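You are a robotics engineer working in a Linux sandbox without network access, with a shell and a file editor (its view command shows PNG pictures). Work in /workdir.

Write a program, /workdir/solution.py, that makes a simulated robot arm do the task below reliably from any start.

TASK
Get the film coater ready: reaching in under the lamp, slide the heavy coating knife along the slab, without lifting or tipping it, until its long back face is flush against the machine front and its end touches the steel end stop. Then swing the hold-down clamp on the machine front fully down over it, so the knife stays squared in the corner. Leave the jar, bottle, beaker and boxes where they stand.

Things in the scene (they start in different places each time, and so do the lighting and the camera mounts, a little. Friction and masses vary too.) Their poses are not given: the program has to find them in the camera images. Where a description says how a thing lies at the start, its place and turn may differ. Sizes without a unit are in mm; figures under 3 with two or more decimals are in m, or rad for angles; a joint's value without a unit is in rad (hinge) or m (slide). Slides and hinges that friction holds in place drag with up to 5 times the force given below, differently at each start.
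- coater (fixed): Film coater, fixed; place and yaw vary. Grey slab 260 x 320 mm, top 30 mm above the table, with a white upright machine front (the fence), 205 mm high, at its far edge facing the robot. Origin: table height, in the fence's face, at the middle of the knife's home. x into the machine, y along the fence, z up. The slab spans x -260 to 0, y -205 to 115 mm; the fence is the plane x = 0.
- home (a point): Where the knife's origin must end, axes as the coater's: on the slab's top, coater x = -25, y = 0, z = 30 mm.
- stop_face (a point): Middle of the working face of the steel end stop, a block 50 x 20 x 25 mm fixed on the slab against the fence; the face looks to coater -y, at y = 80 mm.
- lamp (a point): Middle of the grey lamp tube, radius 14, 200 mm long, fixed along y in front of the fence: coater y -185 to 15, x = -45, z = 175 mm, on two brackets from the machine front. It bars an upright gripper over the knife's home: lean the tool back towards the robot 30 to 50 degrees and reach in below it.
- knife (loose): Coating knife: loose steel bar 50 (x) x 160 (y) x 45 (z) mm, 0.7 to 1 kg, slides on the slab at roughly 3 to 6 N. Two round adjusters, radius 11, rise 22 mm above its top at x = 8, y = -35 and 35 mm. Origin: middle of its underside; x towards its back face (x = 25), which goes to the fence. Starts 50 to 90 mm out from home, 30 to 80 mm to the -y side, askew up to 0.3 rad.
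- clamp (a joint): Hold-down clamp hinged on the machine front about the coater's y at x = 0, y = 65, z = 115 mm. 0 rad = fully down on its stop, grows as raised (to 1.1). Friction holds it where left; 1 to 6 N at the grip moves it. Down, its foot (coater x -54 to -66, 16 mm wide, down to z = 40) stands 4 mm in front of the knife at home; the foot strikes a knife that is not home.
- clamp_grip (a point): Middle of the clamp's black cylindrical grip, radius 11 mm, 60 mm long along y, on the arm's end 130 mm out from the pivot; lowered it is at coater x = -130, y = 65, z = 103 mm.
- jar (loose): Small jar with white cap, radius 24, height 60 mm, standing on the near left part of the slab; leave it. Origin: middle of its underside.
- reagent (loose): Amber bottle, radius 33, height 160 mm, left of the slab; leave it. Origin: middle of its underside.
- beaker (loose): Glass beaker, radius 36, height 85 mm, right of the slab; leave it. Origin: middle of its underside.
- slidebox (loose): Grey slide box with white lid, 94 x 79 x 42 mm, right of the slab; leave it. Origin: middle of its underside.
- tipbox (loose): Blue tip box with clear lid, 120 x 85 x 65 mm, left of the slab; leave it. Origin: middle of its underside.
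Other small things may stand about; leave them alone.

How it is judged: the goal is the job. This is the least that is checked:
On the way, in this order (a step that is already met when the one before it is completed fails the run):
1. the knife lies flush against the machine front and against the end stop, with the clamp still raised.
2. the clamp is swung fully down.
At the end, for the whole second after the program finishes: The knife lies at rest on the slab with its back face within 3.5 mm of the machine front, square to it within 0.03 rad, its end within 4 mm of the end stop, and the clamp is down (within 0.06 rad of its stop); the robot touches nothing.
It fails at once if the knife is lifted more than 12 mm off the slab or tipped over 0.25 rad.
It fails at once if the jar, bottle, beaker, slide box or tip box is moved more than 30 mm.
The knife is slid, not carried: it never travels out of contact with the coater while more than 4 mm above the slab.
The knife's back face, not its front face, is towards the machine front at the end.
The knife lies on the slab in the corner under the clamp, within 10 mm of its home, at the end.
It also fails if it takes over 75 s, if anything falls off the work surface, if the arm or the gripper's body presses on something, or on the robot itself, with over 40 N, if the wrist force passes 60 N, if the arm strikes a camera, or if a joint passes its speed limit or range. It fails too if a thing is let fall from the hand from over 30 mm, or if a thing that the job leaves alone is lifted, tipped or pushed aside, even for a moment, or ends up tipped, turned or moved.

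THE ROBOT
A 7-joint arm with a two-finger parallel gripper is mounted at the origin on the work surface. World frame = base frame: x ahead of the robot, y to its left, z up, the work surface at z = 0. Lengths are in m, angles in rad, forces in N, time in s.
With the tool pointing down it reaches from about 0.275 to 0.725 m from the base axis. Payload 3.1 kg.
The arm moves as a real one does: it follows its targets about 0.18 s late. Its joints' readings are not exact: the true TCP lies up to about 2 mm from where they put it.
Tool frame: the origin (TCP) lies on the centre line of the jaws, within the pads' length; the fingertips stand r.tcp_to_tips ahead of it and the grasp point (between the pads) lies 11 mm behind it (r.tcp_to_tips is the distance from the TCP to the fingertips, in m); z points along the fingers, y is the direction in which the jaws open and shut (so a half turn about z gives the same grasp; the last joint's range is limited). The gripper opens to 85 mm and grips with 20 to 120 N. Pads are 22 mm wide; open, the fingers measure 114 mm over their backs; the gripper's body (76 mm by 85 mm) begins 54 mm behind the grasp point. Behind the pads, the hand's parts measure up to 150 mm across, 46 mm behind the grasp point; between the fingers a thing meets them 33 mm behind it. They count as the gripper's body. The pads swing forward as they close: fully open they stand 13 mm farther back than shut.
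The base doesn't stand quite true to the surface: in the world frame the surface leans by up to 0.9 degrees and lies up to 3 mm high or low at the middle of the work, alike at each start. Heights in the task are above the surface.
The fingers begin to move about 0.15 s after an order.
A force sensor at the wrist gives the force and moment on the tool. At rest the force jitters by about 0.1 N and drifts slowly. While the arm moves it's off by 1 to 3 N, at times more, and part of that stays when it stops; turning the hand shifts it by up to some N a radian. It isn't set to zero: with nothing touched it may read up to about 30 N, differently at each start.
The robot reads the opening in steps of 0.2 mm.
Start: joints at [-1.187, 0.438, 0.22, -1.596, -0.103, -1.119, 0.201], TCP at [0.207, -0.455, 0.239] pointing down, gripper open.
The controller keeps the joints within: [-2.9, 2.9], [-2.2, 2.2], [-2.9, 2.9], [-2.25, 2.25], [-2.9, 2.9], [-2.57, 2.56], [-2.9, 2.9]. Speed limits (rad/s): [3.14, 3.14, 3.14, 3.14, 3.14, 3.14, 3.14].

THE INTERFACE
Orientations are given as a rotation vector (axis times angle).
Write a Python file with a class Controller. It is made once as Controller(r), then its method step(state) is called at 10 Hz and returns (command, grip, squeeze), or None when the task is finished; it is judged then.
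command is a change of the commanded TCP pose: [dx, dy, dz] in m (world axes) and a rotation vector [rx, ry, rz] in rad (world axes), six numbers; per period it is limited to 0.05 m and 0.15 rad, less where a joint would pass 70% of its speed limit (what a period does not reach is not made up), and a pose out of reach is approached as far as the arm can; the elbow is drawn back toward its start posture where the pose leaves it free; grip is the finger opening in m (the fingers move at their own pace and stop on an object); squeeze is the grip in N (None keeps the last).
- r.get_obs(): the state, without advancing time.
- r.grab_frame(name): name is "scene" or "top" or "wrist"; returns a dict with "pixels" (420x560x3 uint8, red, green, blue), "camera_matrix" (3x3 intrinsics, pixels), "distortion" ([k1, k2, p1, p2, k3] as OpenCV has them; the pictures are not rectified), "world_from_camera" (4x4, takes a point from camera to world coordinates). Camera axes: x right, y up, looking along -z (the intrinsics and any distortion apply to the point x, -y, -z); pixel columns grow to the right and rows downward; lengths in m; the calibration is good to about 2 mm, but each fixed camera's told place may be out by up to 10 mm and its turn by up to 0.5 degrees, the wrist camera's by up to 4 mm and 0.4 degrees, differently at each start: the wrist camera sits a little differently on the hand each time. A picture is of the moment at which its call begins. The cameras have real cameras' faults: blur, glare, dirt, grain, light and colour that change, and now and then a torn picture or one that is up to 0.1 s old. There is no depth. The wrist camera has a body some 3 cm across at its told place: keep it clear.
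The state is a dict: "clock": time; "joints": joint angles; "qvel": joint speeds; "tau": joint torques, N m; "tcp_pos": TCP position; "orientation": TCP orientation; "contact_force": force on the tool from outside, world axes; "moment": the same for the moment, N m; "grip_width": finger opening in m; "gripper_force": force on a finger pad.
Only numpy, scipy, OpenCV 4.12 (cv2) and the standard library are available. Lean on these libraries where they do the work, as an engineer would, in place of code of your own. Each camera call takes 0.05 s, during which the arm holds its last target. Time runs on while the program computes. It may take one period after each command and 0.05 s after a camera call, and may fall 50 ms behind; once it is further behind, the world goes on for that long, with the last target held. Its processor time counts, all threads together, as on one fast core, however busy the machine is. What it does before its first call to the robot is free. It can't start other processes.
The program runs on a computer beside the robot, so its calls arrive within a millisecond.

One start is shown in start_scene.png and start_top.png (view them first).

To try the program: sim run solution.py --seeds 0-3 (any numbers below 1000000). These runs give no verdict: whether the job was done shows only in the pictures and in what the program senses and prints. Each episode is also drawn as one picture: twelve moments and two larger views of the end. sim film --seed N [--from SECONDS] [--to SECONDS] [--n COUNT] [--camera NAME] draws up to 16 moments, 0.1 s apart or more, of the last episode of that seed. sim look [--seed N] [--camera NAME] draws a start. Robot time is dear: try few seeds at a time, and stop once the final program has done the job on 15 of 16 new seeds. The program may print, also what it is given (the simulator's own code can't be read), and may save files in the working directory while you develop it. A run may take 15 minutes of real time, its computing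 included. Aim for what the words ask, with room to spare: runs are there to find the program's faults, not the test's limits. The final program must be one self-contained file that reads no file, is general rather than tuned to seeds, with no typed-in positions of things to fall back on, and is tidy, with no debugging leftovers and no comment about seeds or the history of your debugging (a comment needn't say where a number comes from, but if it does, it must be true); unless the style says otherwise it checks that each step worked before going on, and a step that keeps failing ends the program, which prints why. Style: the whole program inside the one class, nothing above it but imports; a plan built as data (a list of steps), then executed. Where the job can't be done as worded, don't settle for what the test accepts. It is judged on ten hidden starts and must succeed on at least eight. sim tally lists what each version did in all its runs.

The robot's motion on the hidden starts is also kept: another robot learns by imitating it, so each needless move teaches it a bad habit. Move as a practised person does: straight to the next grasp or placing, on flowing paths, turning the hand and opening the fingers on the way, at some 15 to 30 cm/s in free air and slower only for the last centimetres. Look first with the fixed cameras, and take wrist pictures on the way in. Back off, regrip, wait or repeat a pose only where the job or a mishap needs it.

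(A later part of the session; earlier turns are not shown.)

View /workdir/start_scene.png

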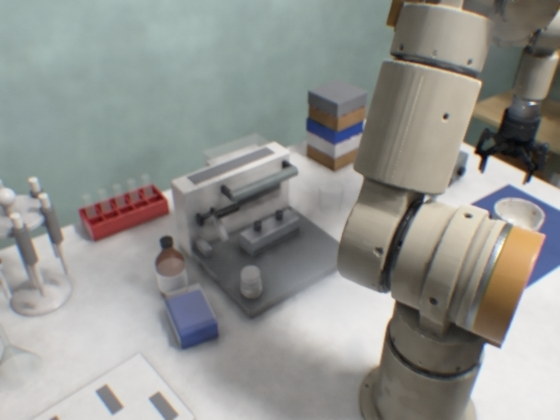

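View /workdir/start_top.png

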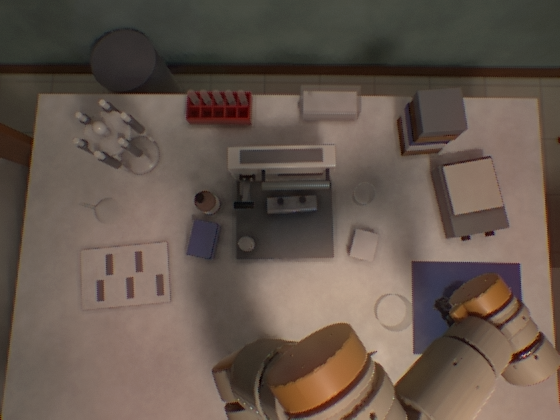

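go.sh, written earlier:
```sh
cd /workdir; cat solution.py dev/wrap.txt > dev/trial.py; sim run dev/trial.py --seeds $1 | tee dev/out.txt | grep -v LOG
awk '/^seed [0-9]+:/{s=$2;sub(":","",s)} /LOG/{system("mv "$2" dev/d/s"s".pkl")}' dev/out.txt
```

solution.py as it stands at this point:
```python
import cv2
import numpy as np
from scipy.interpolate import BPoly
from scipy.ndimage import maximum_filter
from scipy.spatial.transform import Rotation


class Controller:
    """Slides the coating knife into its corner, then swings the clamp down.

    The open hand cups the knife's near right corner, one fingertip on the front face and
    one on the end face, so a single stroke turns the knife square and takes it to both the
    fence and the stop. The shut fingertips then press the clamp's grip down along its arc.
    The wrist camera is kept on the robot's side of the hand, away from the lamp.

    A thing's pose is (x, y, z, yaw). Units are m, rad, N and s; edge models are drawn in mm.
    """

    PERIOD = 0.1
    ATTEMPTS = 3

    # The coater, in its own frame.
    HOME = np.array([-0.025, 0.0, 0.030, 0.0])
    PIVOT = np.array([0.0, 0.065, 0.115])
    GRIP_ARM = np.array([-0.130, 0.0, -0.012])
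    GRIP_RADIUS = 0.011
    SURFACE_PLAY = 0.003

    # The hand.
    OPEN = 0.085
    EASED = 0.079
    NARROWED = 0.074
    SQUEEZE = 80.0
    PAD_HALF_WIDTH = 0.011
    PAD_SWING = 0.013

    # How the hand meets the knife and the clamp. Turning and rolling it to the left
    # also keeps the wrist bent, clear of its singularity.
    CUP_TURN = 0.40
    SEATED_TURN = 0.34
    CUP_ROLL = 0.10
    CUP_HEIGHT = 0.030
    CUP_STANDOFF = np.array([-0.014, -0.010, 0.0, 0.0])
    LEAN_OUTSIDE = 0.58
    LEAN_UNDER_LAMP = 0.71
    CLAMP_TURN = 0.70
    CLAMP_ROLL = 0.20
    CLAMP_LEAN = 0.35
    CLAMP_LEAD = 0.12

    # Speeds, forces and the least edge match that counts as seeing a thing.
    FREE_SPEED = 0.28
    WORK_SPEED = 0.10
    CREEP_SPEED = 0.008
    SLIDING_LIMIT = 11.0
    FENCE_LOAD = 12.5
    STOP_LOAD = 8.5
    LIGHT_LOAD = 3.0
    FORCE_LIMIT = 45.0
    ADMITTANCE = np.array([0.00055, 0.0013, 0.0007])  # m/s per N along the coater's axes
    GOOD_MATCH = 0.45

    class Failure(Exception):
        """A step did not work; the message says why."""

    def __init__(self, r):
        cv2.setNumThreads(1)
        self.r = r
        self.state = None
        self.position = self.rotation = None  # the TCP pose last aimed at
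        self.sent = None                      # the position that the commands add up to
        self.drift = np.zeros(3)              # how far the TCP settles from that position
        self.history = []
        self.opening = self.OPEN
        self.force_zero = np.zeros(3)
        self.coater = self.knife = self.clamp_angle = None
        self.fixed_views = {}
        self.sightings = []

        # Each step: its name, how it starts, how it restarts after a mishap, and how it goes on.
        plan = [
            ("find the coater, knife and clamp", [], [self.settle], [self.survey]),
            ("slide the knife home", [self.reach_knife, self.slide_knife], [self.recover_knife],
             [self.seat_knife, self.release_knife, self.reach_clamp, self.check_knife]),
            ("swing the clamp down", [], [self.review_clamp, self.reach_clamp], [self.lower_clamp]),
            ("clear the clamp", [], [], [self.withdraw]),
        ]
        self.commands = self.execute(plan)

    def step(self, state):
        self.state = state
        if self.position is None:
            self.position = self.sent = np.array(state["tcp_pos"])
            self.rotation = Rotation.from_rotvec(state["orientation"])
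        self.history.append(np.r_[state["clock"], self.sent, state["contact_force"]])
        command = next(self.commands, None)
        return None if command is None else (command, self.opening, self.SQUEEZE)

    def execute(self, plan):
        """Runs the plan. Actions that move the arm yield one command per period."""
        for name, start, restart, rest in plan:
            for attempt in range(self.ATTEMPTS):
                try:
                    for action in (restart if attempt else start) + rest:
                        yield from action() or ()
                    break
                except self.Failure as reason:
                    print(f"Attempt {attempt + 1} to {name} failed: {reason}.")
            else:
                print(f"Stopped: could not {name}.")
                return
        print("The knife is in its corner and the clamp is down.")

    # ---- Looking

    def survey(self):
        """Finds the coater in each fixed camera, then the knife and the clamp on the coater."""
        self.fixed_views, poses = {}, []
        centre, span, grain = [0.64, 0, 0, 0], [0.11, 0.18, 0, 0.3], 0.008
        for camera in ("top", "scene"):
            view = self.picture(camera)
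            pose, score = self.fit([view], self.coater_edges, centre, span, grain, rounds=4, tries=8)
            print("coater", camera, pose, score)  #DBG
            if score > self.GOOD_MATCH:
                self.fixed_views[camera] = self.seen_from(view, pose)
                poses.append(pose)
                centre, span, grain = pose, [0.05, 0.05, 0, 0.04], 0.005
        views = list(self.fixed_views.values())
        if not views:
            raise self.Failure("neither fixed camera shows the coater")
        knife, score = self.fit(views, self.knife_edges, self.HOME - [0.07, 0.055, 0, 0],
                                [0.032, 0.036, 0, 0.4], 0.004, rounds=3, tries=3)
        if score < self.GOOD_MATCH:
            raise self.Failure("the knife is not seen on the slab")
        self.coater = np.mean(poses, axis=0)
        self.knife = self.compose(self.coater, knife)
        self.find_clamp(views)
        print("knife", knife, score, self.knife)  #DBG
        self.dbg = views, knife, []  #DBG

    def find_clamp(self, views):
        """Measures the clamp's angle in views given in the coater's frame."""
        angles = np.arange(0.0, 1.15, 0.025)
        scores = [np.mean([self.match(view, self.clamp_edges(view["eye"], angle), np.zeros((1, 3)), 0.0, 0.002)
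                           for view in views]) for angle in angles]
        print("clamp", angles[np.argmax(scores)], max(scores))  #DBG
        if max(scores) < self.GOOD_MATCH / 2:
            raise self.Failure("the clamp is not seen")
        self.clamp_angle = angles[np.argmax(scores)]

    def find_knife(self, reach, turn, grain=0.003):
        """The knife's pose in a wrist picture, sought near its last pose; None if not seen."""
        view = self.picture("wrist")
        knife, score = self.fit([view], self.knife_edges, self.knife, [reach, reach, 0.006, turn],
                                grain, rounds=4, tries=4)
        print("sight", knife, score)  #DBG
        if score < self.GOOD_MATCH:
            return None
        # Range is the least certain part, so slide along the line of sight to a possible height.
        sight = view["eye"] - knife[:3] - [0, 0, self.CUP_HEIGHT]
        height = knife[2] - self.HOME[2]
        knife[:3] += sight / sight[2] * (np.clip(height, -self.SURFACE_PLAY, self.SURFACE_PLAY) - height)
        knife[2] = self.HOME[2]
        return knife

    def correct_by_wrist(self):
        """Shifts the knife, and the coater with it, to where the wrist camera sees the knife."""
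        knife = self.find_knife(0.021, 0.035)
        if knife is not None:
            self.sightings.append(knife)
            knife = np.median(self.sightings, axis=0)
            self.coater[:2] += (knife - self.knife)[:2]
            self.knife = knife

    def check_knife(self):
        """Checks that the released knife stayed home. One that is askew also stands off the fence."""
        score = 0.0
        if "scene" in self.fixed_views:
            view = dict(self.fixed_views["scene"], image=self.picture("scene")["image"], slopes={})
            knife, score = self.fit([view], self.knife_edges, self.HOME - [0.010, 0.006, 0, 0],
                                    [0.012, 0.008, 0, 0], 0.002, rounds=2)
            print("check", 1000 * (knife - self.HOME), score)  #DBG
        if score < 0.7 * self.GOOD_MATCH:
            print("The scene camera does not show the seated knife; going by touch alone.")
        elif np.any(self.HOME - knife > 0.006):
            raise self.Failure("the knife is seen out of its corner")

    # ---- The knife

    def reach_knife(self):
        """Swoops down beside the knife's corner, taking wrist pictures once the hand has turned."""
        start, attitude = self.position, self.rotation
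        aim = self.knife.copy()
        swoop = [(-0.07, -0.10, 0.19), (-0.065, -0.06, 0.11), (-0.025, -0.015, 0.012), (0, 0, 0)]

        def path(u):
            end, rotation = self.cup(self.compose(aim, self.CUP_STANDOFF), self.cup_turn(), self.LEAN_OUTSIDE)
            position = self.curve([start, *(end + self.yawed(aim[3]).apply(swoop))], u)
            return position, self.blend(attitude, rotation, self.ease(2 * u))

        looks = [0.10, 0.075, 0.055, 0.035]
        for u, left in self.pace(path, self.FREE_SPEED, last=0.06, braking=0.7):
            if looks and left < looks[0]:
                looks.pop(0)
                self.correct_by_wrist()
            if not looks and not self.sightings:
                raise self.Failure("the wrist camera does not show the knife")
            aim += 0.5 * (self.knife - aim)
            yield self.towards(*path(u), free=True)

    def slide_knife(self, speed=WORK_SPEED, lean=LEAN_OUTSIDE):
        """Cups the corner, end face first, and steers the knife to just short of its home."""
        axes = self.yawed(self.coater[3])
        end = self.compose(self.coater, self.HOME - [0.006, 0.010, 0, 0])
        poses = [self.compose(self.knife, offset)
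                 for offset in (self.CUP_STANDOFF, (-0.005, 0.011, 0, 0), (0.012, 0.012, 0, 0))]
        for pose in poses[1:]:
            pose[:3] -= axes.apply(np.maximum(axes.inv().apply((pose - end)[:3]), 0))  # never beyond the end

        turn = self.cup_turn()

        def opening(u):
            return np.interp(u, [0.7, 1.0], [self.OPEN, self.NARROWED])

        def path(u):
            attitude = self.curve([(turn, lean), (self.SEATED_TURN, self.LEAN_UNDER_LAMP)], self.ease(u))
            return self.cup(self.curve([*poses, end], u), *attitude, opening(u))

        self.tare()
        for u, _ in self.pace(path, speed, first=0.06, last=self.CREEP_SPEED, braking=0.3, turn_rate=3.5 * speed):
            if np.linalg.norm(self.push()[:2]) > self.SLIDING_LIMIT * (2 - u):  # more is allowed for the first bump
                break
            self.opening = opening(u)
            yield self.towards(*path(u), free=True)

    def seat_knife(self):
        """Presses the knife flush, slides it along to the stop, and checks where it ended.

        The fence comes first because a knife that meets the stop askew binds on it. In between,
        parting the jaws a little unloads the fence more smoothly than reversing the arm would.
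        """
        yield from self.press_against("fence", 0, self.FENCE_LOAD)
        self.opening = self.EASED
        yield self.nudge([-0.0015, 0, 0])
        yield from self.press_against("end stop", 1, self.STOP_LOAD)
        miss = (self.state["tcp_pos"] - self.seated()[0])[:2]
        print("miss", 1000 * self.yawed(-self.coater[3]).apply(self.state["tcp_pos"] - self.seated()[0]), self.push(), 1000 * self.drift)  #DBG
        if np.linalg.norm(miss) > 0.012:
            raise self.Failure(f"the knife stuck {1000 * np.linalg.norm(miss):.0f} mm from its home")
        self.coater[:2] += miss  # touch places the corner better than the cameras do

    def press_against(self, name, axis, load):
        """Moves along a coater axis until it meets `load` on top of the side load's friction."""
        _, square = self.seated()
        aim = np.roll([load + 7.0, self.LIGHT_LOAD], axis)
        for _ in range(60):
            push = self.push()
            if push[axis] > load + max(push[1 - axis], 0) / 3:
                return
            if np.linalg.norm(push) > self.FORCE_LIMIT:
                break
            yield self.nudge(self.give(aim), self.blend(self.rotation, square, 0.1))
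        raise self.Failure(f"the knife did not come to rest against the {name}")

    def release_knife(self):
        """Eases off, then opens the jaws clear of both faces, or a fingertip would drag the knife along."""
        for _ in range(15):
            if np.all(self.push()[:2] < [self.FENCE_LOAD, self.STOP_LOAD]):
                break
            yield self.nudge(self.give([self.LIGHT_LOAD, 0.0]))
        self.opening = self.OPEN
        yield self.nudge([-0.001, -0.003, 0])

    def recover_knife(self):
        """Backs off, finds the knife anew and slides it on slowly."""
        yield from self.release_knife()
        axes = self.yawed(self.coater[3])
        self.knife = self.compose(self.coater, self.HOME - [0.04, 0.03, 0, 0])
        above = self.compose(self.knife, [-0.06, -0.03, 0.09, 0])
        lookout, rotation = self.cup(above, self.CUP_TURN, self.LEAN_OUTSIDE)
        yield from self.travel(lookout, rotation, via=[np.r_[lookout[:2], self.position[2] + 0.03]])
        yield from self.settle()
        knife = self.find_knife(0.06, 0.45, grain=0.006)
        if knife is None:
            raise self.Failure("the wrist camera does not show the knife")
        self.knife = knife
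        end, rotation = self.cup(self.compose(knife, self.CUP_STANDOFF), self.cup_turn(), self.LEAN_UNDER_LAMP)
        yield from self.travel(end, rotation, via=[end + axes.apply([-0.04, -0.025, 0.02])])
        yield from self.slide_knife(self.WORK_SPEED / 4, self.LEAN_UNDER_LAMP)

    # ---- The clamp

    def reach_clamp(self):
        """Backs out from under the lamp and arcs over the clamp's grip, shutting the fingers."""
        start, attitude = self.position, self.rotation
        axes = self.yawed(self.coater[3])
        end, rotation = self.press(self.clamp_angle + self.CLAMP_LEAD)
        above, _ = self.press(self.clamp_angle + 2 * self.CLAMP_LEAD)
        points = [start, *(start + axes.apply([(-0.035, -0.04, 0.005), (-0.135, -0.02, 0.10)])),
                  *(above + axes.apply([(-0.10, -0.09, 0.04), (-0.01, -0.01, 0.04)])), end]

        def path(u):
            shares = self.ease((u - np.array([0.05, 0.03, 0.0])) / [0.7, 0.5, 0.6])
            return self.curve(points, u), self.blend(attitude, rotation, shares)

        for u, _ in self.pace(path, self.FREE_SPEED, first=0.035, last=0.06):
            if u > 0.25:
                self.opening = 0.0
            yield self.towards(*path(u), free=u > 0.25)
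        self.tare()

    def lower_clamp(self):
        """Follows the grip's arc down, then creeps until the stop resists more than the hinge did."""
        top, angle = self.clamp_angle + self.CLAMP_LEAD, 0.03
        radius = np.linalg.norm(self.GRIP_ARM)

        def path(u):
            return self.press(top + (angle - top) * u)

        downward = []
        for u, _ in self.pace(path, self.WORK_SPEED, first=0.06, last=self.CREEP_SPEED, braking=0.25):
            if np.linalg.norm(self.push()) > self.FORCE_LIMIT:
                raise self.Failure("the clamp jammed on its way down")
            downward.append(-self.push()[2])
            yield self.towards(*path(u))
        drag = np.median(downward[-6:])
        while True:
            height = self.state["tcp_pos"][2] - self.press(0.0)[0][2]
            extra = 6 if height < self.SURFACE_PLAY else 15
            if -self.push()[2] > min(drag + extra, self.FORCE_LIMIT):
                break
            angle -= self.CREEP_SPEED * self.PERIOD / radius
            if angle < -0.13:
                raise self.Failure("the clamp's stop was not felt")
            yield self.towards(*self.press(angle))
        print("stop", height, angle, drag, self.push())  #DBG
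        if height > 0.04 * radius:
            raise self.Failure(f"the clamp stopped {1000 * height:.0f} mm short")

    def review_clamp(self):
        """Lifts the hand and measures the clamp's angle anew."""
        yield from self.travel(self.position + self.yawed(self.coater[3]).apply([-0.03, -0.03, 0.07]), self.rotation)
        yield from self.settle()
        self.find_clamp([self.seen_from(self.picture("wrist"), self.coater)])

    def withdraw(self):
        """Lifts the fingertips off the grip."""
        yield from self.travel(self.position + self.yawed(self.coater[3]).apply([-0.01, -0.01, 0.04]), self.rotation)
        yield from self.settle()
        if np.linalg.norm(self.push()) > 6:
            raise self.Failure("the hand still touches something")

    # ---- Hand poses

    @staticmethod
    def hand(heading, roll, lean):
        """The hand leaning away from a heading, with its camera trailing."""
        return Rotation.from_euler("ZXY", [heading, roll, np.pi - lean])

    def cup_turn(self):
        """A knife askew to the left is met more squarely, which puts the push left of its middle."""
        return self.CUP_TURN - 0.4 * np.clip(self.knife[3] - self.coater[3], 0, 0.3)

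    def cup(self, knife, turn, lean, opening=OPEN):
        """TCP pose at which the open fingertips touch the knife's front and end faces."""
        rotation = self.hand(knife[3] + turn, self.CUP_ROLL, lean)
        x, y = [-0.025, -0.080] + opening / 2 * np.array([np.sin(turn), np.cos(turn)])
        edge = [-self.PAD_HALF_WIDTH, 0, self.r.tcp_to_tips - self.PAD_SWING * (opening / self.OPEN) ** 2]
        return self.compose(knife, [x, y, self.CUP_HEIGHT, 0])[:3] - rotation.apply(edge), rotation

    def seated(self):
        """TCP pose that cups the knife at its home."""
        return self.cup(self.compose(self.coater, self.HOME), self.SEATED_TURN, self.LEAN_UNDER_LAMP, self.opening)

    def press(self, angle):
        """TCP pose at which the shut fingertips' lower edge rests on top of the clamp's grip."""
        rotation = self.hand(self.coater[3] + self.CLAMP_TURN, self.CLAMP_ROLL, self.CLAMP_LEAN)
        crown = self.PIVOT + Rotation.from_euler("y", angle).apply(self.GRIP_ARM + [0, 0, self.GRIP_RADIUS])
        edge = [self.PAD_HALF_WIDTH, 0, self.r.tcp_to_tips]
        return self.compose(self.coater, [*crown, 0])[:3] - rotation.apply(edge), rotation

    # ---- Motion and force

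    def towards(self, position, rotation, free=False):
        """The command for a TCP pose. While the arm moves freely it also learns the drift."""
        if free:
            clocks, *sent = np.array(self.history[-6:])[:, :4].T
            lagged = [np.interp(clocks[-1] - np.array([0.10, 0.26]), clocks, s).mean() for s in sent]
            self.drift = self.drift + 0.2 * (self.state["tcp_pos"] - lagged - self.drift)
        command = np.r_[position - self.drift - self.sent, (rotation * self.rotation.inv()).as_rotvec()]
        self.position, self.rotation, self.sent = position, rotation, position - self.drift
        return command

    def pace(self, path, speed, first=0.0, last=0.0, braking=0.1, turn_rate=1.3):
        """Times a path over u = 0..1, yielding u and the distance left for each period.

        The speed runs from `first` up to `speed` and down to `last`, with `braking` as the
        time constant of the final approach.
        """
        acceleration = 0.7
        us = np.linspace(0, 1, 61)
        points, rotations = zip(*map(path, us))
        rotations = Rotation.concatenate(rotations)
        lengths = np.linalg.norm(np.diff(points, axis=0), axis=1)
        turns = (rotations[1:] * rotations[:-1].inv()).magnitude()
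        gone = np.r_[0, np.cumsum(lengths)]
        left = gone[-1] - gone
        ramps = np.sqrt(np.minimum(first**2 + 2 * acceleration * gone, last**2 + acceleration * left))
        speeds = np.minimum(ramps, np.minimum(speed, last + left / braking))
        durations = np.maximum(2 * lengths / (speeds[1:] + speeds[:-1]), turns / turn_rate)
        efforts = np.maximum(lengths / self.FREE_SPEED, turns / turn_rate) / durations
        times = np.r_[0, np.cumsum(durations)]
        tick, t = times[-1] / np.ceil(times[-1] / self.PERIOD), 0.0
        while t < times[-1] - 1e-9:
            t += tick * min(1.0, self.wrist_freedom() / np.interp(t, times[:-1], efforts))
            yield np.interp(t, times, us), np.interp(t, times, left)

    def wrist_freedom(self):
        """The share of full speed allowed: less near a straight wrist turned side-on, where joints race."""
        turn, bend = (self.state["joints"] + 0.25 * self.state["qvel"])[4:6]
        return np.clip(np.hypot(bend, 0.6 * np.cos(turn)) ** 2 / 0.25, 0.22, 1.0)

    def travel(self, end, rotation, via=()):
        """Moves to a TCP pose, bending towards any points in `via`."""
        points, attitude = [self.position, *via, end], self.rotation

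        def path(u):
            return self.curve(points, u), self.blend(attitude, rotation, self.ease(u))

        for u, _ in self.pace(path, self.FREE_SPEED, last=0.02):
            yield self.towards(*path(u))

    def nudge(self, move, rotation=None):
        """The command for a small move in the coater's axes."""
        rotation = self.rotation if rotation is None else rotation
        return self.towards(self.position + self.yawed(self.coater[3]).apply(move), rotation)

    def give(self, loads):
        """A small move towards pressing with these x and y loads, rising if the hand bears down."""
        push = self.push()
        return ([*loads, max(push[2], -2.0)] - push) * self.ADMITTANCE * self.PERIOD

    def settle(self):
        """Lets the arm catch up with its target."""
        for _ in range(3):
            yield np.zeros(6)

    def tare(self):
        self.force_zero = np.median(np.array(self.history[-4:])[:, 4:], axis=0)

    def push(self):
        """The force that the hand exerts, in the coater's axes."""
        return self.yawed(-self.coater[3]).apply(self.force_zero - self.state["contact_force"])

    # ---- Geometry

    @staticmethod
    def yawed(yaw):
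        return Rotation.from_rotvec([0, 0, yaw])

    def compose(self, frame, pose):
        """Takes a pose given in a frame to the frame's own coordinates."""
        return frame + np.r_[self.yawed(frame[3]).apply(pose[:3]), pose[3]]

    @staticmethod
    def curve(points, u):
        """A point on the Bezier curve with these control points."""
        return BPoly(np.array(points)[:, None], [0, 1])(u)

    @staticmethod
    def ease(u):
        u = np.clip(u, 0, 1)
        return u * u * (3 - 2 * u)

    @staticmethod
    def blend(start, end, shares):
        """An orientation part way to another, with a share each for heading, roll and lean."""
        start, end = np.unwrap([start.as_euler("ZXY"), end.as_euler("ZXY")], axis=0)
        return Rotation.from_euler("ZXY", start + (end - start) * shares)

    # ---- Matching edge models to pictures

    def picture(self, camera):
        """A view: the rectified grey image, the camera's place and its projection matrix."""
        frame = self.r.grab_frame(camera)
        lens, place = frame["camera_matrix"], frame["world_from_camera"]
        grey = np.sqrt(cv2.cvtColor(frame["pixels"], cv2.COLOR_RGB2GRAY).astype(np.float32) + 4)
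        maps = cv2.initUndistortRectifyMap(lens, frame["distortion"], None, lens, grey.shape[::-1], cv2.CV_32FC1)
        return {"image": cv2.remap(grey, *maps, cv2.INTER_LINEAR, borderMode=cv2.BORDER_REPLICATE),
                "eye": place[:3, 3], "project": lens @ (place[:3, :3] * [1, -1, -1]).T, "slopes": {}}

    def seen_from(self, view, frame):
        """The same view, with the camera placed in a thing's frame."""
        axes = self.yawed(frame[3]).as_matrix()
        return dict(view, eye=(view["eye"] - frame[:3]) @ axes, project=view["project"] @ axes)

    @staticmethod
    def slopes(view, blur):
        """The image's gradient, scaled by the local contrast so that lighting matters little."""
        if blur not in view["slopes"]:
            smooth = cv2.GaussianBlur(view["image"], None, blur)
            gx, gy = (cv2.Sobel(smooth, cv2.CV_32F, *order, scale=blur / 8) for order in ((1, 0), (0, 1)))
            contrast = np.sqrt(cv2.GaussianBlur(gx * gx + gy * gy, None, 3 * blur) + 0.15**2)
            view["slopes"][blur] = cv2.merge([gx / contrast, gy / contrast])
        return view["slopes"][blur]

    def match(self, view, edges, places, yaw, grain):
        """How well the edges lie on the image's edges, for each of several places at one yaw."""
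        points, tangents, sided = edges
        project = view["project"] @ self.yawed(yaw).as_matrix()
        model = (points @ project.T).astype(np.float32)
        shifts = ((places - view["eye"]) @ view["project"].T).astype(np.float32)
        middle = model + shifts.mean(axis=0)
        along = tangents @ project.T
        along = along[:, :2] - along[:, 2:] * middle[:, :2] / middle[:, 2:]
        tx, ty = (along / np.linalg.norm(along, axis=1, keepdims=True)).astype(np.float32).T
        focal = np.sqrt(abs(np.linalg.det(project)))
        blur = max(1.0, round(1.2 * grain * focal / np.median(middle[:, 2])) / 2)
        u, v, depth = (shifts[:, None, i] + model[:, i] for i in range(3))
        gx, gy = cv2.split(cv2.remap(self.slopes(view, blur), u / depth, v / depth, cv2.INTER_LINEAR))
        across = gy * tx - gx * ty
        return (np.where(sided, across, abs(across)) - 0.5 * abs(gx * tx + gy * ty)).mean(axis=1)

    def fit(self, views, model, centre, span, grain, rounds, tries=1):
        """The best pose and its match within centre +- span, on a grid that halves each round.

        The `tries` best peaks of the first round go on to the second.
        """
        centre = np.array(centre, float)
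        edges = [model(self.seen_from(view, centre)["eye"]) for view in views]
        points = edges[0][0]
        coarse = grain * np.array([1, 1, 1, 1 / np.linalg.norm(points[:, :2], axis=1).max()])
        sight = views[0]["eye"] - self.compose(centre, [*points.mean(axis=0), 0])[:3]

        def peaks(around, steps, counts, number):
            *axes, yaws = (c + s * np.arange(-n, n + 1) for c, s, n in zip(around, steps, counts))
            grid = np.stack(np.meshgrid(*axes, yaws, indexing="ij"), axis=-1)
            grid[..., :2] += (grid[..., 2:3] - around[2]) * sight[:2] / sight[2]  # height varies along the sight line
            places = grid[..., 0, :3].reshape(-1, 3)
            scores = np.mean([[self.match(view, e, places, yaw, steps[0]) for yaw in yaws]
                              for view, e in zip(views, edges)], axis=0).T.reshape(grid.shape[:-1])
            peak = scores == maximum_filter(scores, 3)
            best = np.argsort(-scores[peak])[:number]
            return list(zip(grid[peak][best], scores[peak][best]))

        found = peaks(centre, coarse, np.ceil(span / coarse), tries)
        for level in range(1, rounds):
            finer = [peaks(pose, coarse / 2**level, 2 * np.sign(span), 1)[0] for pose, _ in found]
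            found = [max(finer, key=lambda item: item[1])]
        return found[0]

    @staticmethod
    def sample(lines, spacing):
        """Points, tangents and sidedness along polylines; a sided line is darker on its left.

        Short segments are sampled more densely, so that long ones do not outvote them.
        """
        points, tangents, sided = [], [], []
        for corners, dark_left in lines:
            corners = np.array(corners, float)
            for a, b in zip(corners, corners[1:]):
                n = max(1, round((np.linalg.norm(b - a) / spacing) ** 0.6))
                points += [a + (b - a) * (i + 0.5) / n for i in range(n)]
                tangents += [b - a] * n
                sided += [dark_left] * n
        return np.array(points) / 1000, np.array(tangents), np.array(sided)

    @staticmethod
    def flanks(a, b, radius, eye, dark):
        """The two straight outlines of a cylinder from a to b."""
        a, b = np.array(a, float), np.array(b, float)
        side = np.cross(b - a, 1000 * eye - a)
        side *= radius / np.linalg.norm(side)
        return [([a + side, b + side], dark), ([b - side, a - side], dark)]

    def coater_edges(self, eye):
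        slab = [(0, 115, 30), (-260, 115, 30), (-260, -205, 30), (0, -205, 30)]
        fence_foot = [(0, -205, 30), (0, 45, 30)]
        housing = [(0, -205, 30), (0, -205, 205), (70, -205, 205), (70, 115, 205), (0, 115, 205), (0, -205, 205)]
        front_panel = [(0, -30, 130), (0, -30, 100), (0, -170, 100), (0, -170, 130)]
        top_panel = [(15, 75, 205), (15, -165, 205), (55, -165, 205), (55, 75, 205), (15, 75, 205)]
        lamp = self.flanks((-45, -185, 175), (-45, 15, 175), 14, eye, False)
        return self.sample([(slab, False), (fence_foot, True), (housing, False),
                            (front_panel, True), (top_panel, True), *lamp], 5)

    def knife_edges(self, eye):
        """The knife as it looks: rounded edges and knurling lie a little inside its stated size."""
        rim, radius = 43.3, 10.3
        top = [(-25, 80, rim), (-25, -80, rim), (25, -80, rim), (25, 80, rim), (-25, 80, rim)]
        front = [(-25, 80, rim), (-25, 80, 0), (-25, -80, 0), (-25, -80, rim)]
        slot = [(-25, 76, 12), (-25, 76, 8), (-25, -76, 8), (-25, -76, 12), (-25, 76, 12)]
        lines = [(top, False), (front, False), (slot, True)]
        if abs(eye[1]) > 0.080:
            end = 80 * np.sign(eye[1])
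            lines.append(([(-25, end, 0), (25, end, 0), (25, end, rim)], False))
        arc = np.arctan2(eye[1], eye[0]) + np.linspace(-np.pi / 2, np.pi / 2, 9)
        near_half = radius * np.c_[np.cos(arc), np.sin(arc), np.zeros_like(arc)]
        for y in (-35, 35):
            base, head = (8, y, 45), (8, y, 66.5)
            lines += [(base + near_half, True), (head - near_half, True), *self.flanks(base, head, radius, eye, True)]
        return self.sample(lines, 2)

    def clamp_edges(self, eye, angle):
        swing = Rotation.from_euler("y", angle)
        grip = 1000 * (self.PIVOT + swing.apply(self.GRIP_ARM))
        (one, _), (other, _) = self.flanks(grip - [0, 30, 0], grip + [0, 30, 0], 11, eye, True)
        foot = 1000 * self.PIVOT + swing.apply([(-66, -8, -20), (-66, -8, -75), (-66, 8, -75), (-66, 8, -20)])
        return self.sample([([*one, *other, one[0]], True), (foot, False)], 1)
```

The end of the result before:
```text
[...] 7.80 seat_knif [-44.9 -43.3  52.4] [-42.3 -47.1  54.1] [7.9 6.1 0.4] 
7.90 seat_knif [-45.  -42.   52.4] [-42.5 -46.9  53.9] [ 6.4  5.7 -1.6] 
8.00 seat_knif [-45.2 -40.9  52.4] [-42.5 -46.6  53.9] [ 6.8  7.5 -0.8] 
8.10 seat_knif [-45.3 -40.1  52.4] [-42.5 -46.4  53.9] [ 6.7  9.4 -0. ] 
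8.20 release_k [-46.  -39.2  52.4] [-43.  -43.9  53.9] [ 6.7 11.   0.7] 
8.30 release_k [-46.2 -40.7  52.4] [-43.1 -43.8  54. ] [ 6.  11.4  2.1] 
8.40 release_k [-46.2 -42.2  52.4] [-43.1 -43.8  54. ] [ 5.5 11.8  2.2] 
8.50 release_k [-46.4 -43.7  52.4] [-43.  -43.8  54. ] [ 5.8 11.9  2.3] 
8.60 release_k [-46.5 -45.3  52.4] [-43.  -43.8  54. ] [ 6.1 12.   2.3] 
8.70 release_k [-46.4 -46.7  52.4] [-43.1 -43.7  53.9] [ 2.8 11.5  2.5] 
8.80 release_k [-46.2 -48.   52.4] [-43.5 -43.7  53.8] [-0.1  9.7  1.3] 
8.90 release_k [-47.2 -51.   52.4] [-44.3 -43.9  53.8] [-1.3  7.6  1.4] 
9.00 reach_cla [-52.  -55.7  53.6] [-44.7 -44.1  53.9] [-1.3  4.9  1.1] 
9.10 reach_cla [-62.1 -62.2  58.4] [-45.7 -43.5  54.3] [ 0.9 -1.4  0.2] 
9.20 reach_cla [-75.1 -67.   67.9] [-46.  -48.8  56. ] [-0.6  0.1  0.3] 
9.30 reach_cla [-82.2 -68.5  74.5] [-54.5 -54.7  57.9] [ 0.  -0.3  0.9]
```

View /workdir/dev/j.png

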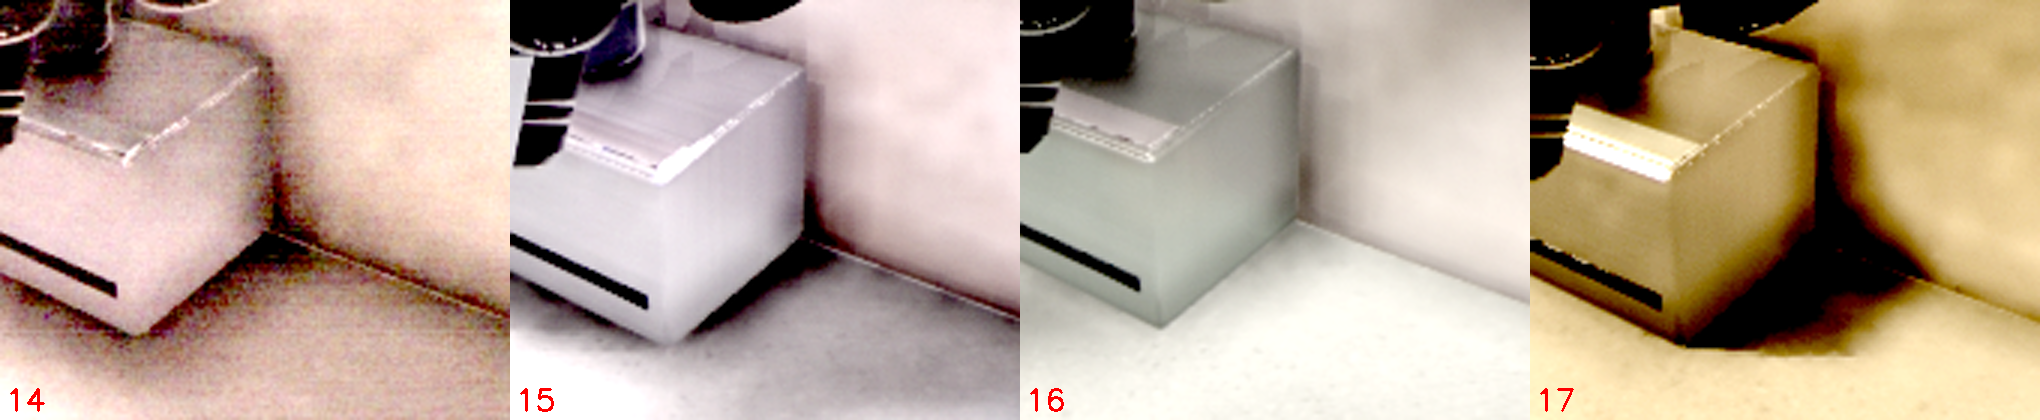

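```bash
cd /workdir && python - <<'E'
s=open('solution.py').read()
def rep(a,b):
    global s
    assert s.count(a)==1,(a,s.count(a)); s=s.replace(a,b)
rep('self.give([self.LIGHT_LOAD, 0.0])','self.give([2 * self.SIDE_LOAD, 0.0])')
rep('LIGHT_LOAD = 3.0','SIDE_LOAD = 4.0'); rep('self.LIGHT_LOAD]','self.SIDE_LOAD]')
rep('''    one on the end face, so a single stroke turns the knife square and takes it to both the
    fence and the stop. The shut fingertips then press the clamp's grip down along its arc.
''','''    one on the end face, so a single stroke turns the knife square and brings it to its corner.
    It is seated by feel. The shut fingertips then press the clamp's grip down along its arc.
''')
rep('''        """Cups the corner, end face first, and steers the knife to just short of its home."""''','''        """Cups the corner, end face first, and steers the knife to just short of its home.

        The jaws narrow towards the end of the stroke, which leaves them room to let go later.
        """''')
rep('''  # never beyond the end

        turn =''','''  # never beyond the end
        turn =''')
rep('''        miss = (self.state["tcp_pos"] - self.seated()[0])[:2]''','''        miss = (self.state["tcp_pos"] - self.seated()[0])[:2]''')
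rep('''            raise self.Failure("the knife is seen out of its corner")
''','''            raise self.Failure("the knife is seen out of its corner")
        else:
            x, y = 1000 * (knife - self.HOME)[:2]
            print(f"The knife is seated; the scene camera puts it at ({x:.0f}, {y:.0f}) mm from its home.")
''')
rep('''mm short")
''','''mm short")
        print(f"The clamp is down; its stop was felt {1000 * height:.0f} mm from the expected height.")
''')
rep('print("The knife is in its corner and the clamp is down.")','print("The coater is ready.")')
rep('''Takes a pose given in a frame to the frame's own coordinates.''','''Takes a pose given in a frame to the coordinates that the frame is given in.''')
open('dev/debug_solution.py','w').write(s)
open('solution.py','w').write(''.join(l for l in s.splitlines(True) if '#DBG' not in l))
E
sed -i 's#cat solution.py#cat dev/debug_solution.py#' dev/go.sh; awk 'length>120{print FILENAME": "FNR": "length}' solution.py; sed -n 1,400p solution.py
```

```bash
cd /workdir/dev; export OMP_NUM_THREADS=1; python push2d.py
```

```text
import cv2
import numpy as np
from scipy.interpolate import BPoly
from scipy.ndimage import maximum_filter
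from scipy.spatial.transform import Rotation


class Controller:
    """Slides the coating knife into its corner, then swings the clamp down.

    The open hand cups the knife's near right corner, one fingertip on the front face and
    one on the end face, so a single stroke turns the knife square and brings it to its corner.
    It is seated by feel. The shut fingertips then press the clamp's grip down along its arc.
    The wrist camera is kept on the robot's side of the hand, away from the lamp.

    A thing's pose is (x, y, z, yaw). Units are m, rad, N and s; edge models are drawn in mm.
    """

    PERIOD = 0.1
    ATTEMPTS = 3

    # The coater, in its own frame.
    HOME = np.array([-0.025, 0.0, 0.030, 0.0])
    PIVOT = np.array([0.0, 0.065, 0.115])
    GRIP_ARM = np.array([-0.130, 0.0, -0.012])
    GRIP_RADIUS = 0.011
    SURFACE_PLAY = 0.003

    # The hand.
    OPEN = 0.085
    EASED = 0.079
    NARROWED = 0.074
    SQUEEZE = 80.0
    PAD_HALF_WIDTH = 0.011
    PAD_SWING = 0.013

    # How the hand meets the knife and the clamp. Turning and rolling it to the left
    # also keeps the wrist bent, clear of its singularity.
    CUP_TURN = 0.40
    SEATED_TURN = 0.34
    CUP_ROLL = 0.10
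    CUP_HEIGHT = 0.030
    CUP_STANDOFF = np.array([-0.014, -0.010, 0.0, 0.0])
    LEAN_OUTSIDE = 0.58
    LEAN_UNDER_LAMP = 0.71
    CLAMP_TURN = 0.70
    CLAMP_ROLL = 0.20
    CLAMP_LEAN = 0.35
    CLAMP_LEAD = 0.12

    # Speeds, forces and the least edge match that counts as seeing a thing.
    FREE_SPEED = 0.28
    WORK_SPEED = 0.10
    CREEP_SPEED = 0.008
    SLIDING_LIMIT = 11.0
    FENCE_LOAD = 12.5
    STOP_LOAD = 8.5
    SIDE_LOAD = 4.0
    FORCE_LIMIT = 45.0
    ADMITTANCE = np.array([0.00055, 0.0013, 0.0007])  # m/s per N along the coater's axes
    GOOD_MATCH = 0.45

    class Failure(Exception):
        """A step did not work; the message says why."""

    def __init__(self, r):
        cv2.setNumThreads(1)
        self.r = r
        self.state = None
        self.position = self.rotation = None  # the TCP pose last aimed at
        self.sent = None                      # the position that the commands add up to
        self.drift = np.zeros(3)              # how far the TCP settles from that position
        self.history = []
        self.opening = self.OPEN
        self.force_zero = np.zeros(3)
        self.coater = self.knife = self.clamp_angle = None
        self.fixed_views = {}
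        self.sightings = []

        # Each step: its name, how it starts, how it restarts after a mishap, and how it goes on.
        plan = [
            ("find the coater, knife and clamp", [], [self.settle], [self.survey]),
            ("slide the knife home", [self.reach_knife, self.slide_knife], [self.recover_knife],
             [self.seat_knife, self.release_knife, self.reach_clamp, self.check_knife]),
            ("swing the clamp down", [], [self.review_clamp, self.reach_clamp], [self.lower_clamp]),
            ("clear the clamp", [], [], [self.withdraw]),
        ]
        self.commands = self.execute(plan)

    def step(self, state):
        self.state = state
        if self.position is None:
            self.position = self.sent = np.array(state["tcp_pos"])
            self.rotation = Rotation.from_rotvec(state["orientation"])
        self.history.append(np.r_[state["clock"], self.sent, state["contact_force"]])
        command = next(self.commands, None)
        return None if command is None else (command, self.opening, self.SQUEEZE)

    def execute(self, plan):
        """Runs the plan. Actions that move the arm yield one command per period."""
        for name, start, restart, rest in plan:
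            for attempt in range(self.ATTEMPTS):
                try:
                    for action in (restart if attempt else start) + rest:
                        yield from action() or ()
                    break
                except self.Failure as reason:
                    print(f"Attempt {attempt + 1} to {name} failed: {reason}.")
            else:
                print(f"Stopped: could not {name}.")
                return
        print("The coater is ready.")

    # ---- Looking

    def survey(self):
        """Finds the coater in each fixed camera, then the knife and the clamp on the coater."""
        self.fixed_views, poses = {}, []
        centre, span, grain = [0.64, 0, 0, 0], [0.11, 0.18, 0, 0.3], 0.008
        for camera in ("top", "scene"):
            view = self.picture(camera)
            pose, score = self.fit([view], self.coater_edges, centre, span, grain, rounds=4, tries=8)
            if score > self.GOOD_MATCH:
                self.fixed_views[camera] = self.seen_from(view, pose)
                poses.append(pose)
                centre, span, grain = pose, [0.05, 0.05, 0, 0.04], 0.005
        views = list(self.fixed_views.values())
        if not views:
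            raise self.Failure("neither fixed camera shows the coater")
        knife, score = self.fit(views, self.knife_edges, self.HOME - [0.07, 0.055, 0, 0],
                                [0.032, 0.036, 0, 0.4], 0.004, rounds=3, tries=3)
        if score < self.GOOD_MATCH:
            raise self.Failure("the knife is not seen on the slab")
        self.coater = np.mean(poses, axis=0)
        self.knife = self.compose(self.coater, knife)
        self.find_clamp(views)

    def find_clamp(self, views):
        """Measures the clamp's angle in views given in the coater's frame."""
        angles = np.arange(0.0, 1.15, 0.025)
        scores = [np.mean([self.match(view, self.clamp_edges(view["eye"], angle), np.zeros((1, 3)), 0.0, 0.002)
                           for view in views]) for angle in angles]
        if max(scores) < self.GOOD_MATCH / 2:
            raise self.Failure("the clamp is not seen")
        self.clamp_angle = angles[np.argmax(scores)]

    def find_knife(self, reach, turn, grain=0.003):
        """The knife's pose in a wrist picture, sought near its last pose; None if not seen."""
        view = self.picture("wrist")
        knife, score = self.fit([view], self.knife_edges, self.knife, [reach, reach, 0.006, turn],
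                                grain, rounds=4, tries=4)
        if score < self.GOOD_MATCH:
            return None
        # Range is the least certain part, so slide along the line of sight to a possible height.
        sight = view["eye"] - knife[:3] - [0, 0, self.CUP_HEIGHT]
        height = knife[2] - self.HOME[2]
        knife[:3] += sight / sight[2] * (np.clip(height, -self.SURFACE_PLAY, self.SURFACE_PLAY) - height)
        knife[2] = self.HOME[2]
        return knife

    def correct_by_wrist(self):
        """Shifts the knife, and the coater with it, to where the wrist camera sees the knife."""
        knife = self.find_knife(0.021, 0.035)
        if knife is not None:
            self.sightings.append(knife)
            knife = np.median(self.sightings, axis=0)
            self.coater[:2] += (knife - self.knife)[:2]
            self.knife = knife

    def check_knife(self):
        """Checks that the released knife stayed home. One that is askew also stands off the fence."""
        score = 0.0
        if "scene" in self.fixed_views:
            view = dict(self.fixed_views["scene"], image=self.picture("scene")["image"], slopes={})
            knife, score = self.fit([view], self.knife_edges, self.HOME - [0.010, 0.006, 0, 0],
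                                    [0.012, 0.008, 0, 0], 0.002, rounds=2)
        if score < 0.7 * self.GOOD_MATCH:
            print("The scene camera does not show the seated knife; going by touch alone.")
        elif np.any(self.HOME - knife > 0.006):
            raise self.Failure("the knife is seen out of its corner")
        else:
            x, y = 1000 * (knife - self.HOME)[:2]
            print(f"The knife is seated; the scene camera puts it at ({x:.0f}, {y:.0f}) mm from its home.")

    # ---- The knife

    def reach_knife(self):
        """Swoops down beside the knife's corner, taking wrist pictures once the hand has turned."""
        start, attitude = self.position, self.rotation
        aim = self.knife.copy()
        swoop = [(-0.07, -0.10, 0.19), (-0.065, -0.06, 0.11), (-0.025, -0.015, 0.012), (0, 0, 0)]

        def path(u):
            end, rotation = self.cup(self.compose(aim, self.CUP_STANDOFF), self.cup_turn(), self.LEAN_OUTSIDE)
            position = self.curve([start, *(end + self.yawed(aim[3]).apply(swoop))], u)
            return position, self.blend(attitude, rotation, self.ease(2 * u))

        looks = [0.10, 0.075, 0.055, 0.035]
        for u, left in self.pace(path, self.FREE_SPEED, last=0.06, braking=0.7):
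            if looks and left < looks[0]:
                looks.pop(0)
                self.correct_by_wrist()
            if not looks and not self.sightings:
                raise self.Failure("the wrist camera does not show the knife")
            aim += 0.5 * (self.knife - aim)
            yield self.towards(*path(u), free=True)

    def slide_knife(self, speed=WORK_SPEED, lean=LEAN_OUTSIDE):
        """Cups the corner, end face first, and steers the knife to just short of its home.

        The jaws narrow towards the end of the stroke, which leaves them room to let go later.
        """
        axes = self.yawed(self.coater[3])
        end = self.compose(self.coater, self.HOME - [0.006, 0.010, 0, 0])
        poses = [self.compose(self.knife, offset)
                 for offset in (self.CUP_STANDOFF, (-0.005, 0.011, 0, 0), (0.012, 0.012, 0, 0))]
        for pose in poses[1:]:
            pose[:3] -= axes.apply(np.maximum(axes.inv().apply((pose - end)[:3]), 0))  # never beyond the end
        turn = self.cup_turn()

        def opening(u):
            return np.interp(u, [0.7, 1.0], [self.OPEN, self.NARROWED])

        def path(u):
            attitude = self.curve([(turn, lean), (self.SEATED_TURN, self.LEAN_UNDER_LAMP)], self.ease(u))
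            return self.cup(self.curve([*poses, end], u), *attitude, opening(u))

        self.tare()
        for u, _ in self.pace(path, speed, first=0.06, last=self.CREEP_SPEED, braking=0.3, turn_rate=3.5 * speed):
            if np.linalg.norm(self.push()[:2]) > self.SLIDING_LIMIT * (2 - u):  # more is allowed for the first bump
                break
            self.opening = opening(u)
            yield self.towards(*path(u), free=True)

    def seat_knife(self):
        """Presses the knife flush, slides it along to the stop, and checks where it ended.

        The fence comes first because a knife that meets the stop askew binds on it. In between,
        parting the jaws a little unloads the fence more smoothly than reversing the arm would.
        """
        yield from self.press_against("fence", 0, self.FENCE_LOAD)
        self.opening = self.EASED
        yield self.nudge([-0.0015, 0, 0])
        yield from self.press_against("end stop", 1, self.STOP_LOAD)
        miss = (self.state["tcp_pos"] - self.seated()[0])[:2]
        if np.linalg.norm(miss) > 0.012:
            raise self.Failure(f"the knife stuck {1000 * np.linalg.norm(miss):.0f} mm from its home")
        self.coater[:2] += miss  # touch places the corner better than the cameras do

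    def press_against(self, name, axis, load):
        """Moves along a coater axis until it meets `load` on top of the side load's friction."""
        _, square = self.seated()
        aim = np.roll([load + 7.0, self.SIDE_LOAD], axis)
        for _ in range(60):
            push = self.push()
            if push[axis] > load + max(push[1 - axis], 0) / 3:
                return
            if np.linalg.norm(push) > self.FORCE_LIMIT:
                break
            yield self.nudge(self.give(aim), self.blend(self.rotation, square, 0.1))
        raise self.Failure(f"the knife did not come to rest against the {name}")

    def release_knife(self):
        """Eases off, then opens the jaws clear of both faces, or a fingertip would drag the knife along."""
        for _ in range(15):
            if np.all(self.push()[:2] < [self.FENCE_LOAD, self.STOP_LOAD]):
                break
            yield self.nudge(self.give([2 * self.SIDE_LOAD, 0.0]))
        self.opening = self.OPEN
        yield self.nudge([-0.001, -0.003, 0])

    def recover_knife(self):
        """Backs off, finds the knife anew and slides it on slowly."""
        yield from self.release_knife()
        axes = self.yawed(self.coater[3])
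        self.knife = self.compose(self.coater, self.HOME - [0.04, 0.03, 0, 0])
        above = self.compose(self.knife, [-0.06, -0.03, 0.09, 0])
        lookout, rotation = self.cup(above, self.CUP_TURN, self.LEAN_OUTSIDE)
        yield from self.travel(lookout, rotation, via=[np.r_[lookout[:2], self.position[2] + 0.03]])
        yield from self.settle()
        knife = self.find_knife(0.06, 0.45, grain=0.006)
        if knife is None:
            raise self.Failure("the wrist camera does not show the knife")
        self.knife = knife
        end, rotation = self.cup(self.compose(knife, self.CUP_STANDOFF), self.cup_turn(), self.LEAN_UNDER_LAMP)
        yield from self.travel(end, rotation, via=[end + axes.apply([-0.04, -0.025, 0.02])])
        yield from self.slide_knife(self.WORK_SPEED / 4, self.LEAN_UNDER_LAMP)

    # ---- The clamp

    def reach_clamp(self):
        """Backs out from under the lamp and arcs over the clamp's grip, shutting the fingers."""
        start, attitude = self.position, self.rotation
        axes = self.yawed(self.coater[3])
        end, rotation = self.press(self.clamp_angle + self.CLAMP_LEAD)
        above, _ = self.press(self.clamp_angle + 2 * self.CLAMP_LEAD)
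        points = [start, *(start + axes.apply([(-0.035, -0.04, 0.005), (-0.135, -0.02, 0.10)])),
                  *(above + axes.apply([(-0.10, -0.09, 0.04), (-0.01, -0.01, 0.04)])), end]

        def path(u):
            shares = self.ease((u - np.array([0.05, 0.03, 0.0])) / [0.7, 0.5, 0.6])
            return self.curve(points, u), self.blend(attitude, rotation, shares)

        for u, _ in self.pace(path, self.FREE_SPEED, first=0.035, last=0.06):
            if u > 0.25:
                self.opening = 0.0
            yield self.towards(*path(u), free=u > 0.25)
        self.tare()

    def lower_clamp(self):
        """Follows the grip's arc down, then creeps until the stop resists more than the hinge did."""
        top, angle = self.clamp_angle + self.CLAMP_LEAD, 0.03
        radius = np.linalg.norm(self.GRIP_ARM)

        def path(u):
            return self.press(top + (angle - top) * u)

        downward = []
        for u, _ in self.pace(path, self.WORK_SPEED, first=0.06, last=self.CREEP_SPEED, braking=0.25):
            if np.linalg.norm(self.push()) > self.FORCE_LIMIT:
                raise self.Failure("the clamp jammed on its way down")
            downward.append(-self.push()[2])
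            yield self.towards(*path(u))
        drag = np.median(downward[-6:])
        while True:
            height = self.state["tcp_pos"][2] - self.press(0.0)[0][2]
            extra = 6 if height < self.SURFACE_PLAY else 15
            if -self.push()[2] > min(drag + extra, self.FORCE_LIMIT):
                break
            angle -= self.CREEP_SPEED * self.PERIOD / radius
            if angle < -0.13:
                raise self.Failure("the clamp's stop was not felt")
            yield self.towards(*self.press(angle))
        if height > 0.04 * radius:
            raise self.Failure(f"the clamp stopped {1000 * height:.0f} mm short")
        print(f"The clamp is down; its stop was felt {1000 * height:.0f} mm from the expected height.")

    def review_clamp(self):
        """Lifts the hand and measures the clamp's angle anew."""
        yield from self.travel(self.position + self.yawed(self.coater[3]).apply([-0.03, -0.03, 0.07]), self.rotation)
        yield from self.settle()
        self.find_clamp([self.seen_from(self.picture("wrist"), self.coater)])

    def withdraw(self):
        """Lifts the fingertips off the grip."""
        yield from self.travel(self.position + self.yawed(self.coater[3]).apply([-0.01, -0.01, 0.04]), self.rotation)
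        yield from self.settle()
        if np.linalg.norm(self.push()) > 6:
            raise self.Failure("the hand still touches something")

    # ---- Hand poses

    @staticmethod
    def hand(heading, roll, lean):
        """The hand leaning away from a heading, with its camera trailing."""
        return Rotation.from_euler("ZXY", [heading, roll, np.pi - lean])

    def cup_turn(self):
        """A knife askew to the left is met more squarely, which puts the push left of its middle."""
        return self.CUP_TURN - 0.4 * np.clip(self.knife[3] - self.coater[3], 0, 0.3)

    def cup(self, knife, turn, lean, opening=OPEN):
        """TCP pose at which the open fingertips touch the knife's front and end faces."""
        rotation = self.hand(knife[3] + turn, self.CUP_ROLL, lean)
        x, y = [-0.025, -0.080] + opening / 2 * np.array([np.sin(turn), np.cos(turn)])
        edge = [-self.PAD_HALF_WIDTH, 0, self.r.tcp_to_tips - self.PAD_SWING * (opening / self.OPEN) ** 2]
        return self.compose(knife, [x, y, self.CUP_HEIGHT, 0])[:3] - rotation.apply(edge), rotation

    def seated(self):
        """TCP pose that cups the knife at its home."""
        return self.cup(self.compose(self.coater, self.HOME), self.SEATED_TURN, self.LEAN_UNDER_LAMP, self.opening)

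    def press(self, angle):
        """TCP pose at which the shut fingertips' lower edge rests on top of the clamp's grip."""
        rotation = self.hand(self.coater[3] + self.CLAMP_TURN, self.CLAMP_ROLL, self.CLAMP_LEAN)
        crown = self.PIVOT + Rotation.from_euler("y", angle).apply(self.GRIP_ARM + [0, 0, self.GRIP_RADIUS])
        edge = [self.PAD_HALF_WIDTH, 0, self.r.tcp_to_tips]
        return self.compose(self.coater, [*crown, 0])[:3] - rotation.apply(edge), rotation

    # ---- Motion and force

    def towards(self, position, rotation, free=False):
        """The command for a TCP pose. While the arm moves freely it also learns the drift."""
        if free:
            clocks, *sent = np.array(self.history[-6:])[:, :4].T
            lagged = [np.interp(clocks[-1] - np.array([0.10, 0.26]), clocks, s).mean() for s in sent]
            self.drift = self.drift + 0.2 * (self.state["tcp_pos"] - lagged - self.drift)
        command = np.r_[position - self.drift - self.sent, (rotation * self.rotation.inv()).as_rotvec()]
        self.position, self.rotation, self.sent = position, rotation, position - self.drift
        return command

    def pace(self, path, speed, first=0.0, last=0.0, braking=0.1, turn_rate=1.3):
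        """Times a path over u = 0..1, yielding u and the distance left for each period.

        The speed runs from `first` up to `speed` and down to `last`, with `braking` as the
        time constant of the final approach.
        """
        acceleration = 0.7
        us = np.linspace(0, 1, 61)
        points, rotations = zip(*map(path, us))
```

```text
bad 1 of 600 | x y yaw ms mp ok gapx gapy yaw peak T
[[-58.36 -54.36   0.3    0.52   0.9    2.     0.     0.    -0.    16.44  10.1    0.19]]
[[-0.    0.   -0.   14.21  4.4  -0.14]
 [ 0.    0.   -0.   15.35  5.   -0.06]
 [ 0.01  0.   -0.   17.45  5.9   0.04]
 [ 0.02  0.   -0.   19.53  6.7   0.19]
 [ 0.29  0.    0.   26.91 10.1   0.26]]
```

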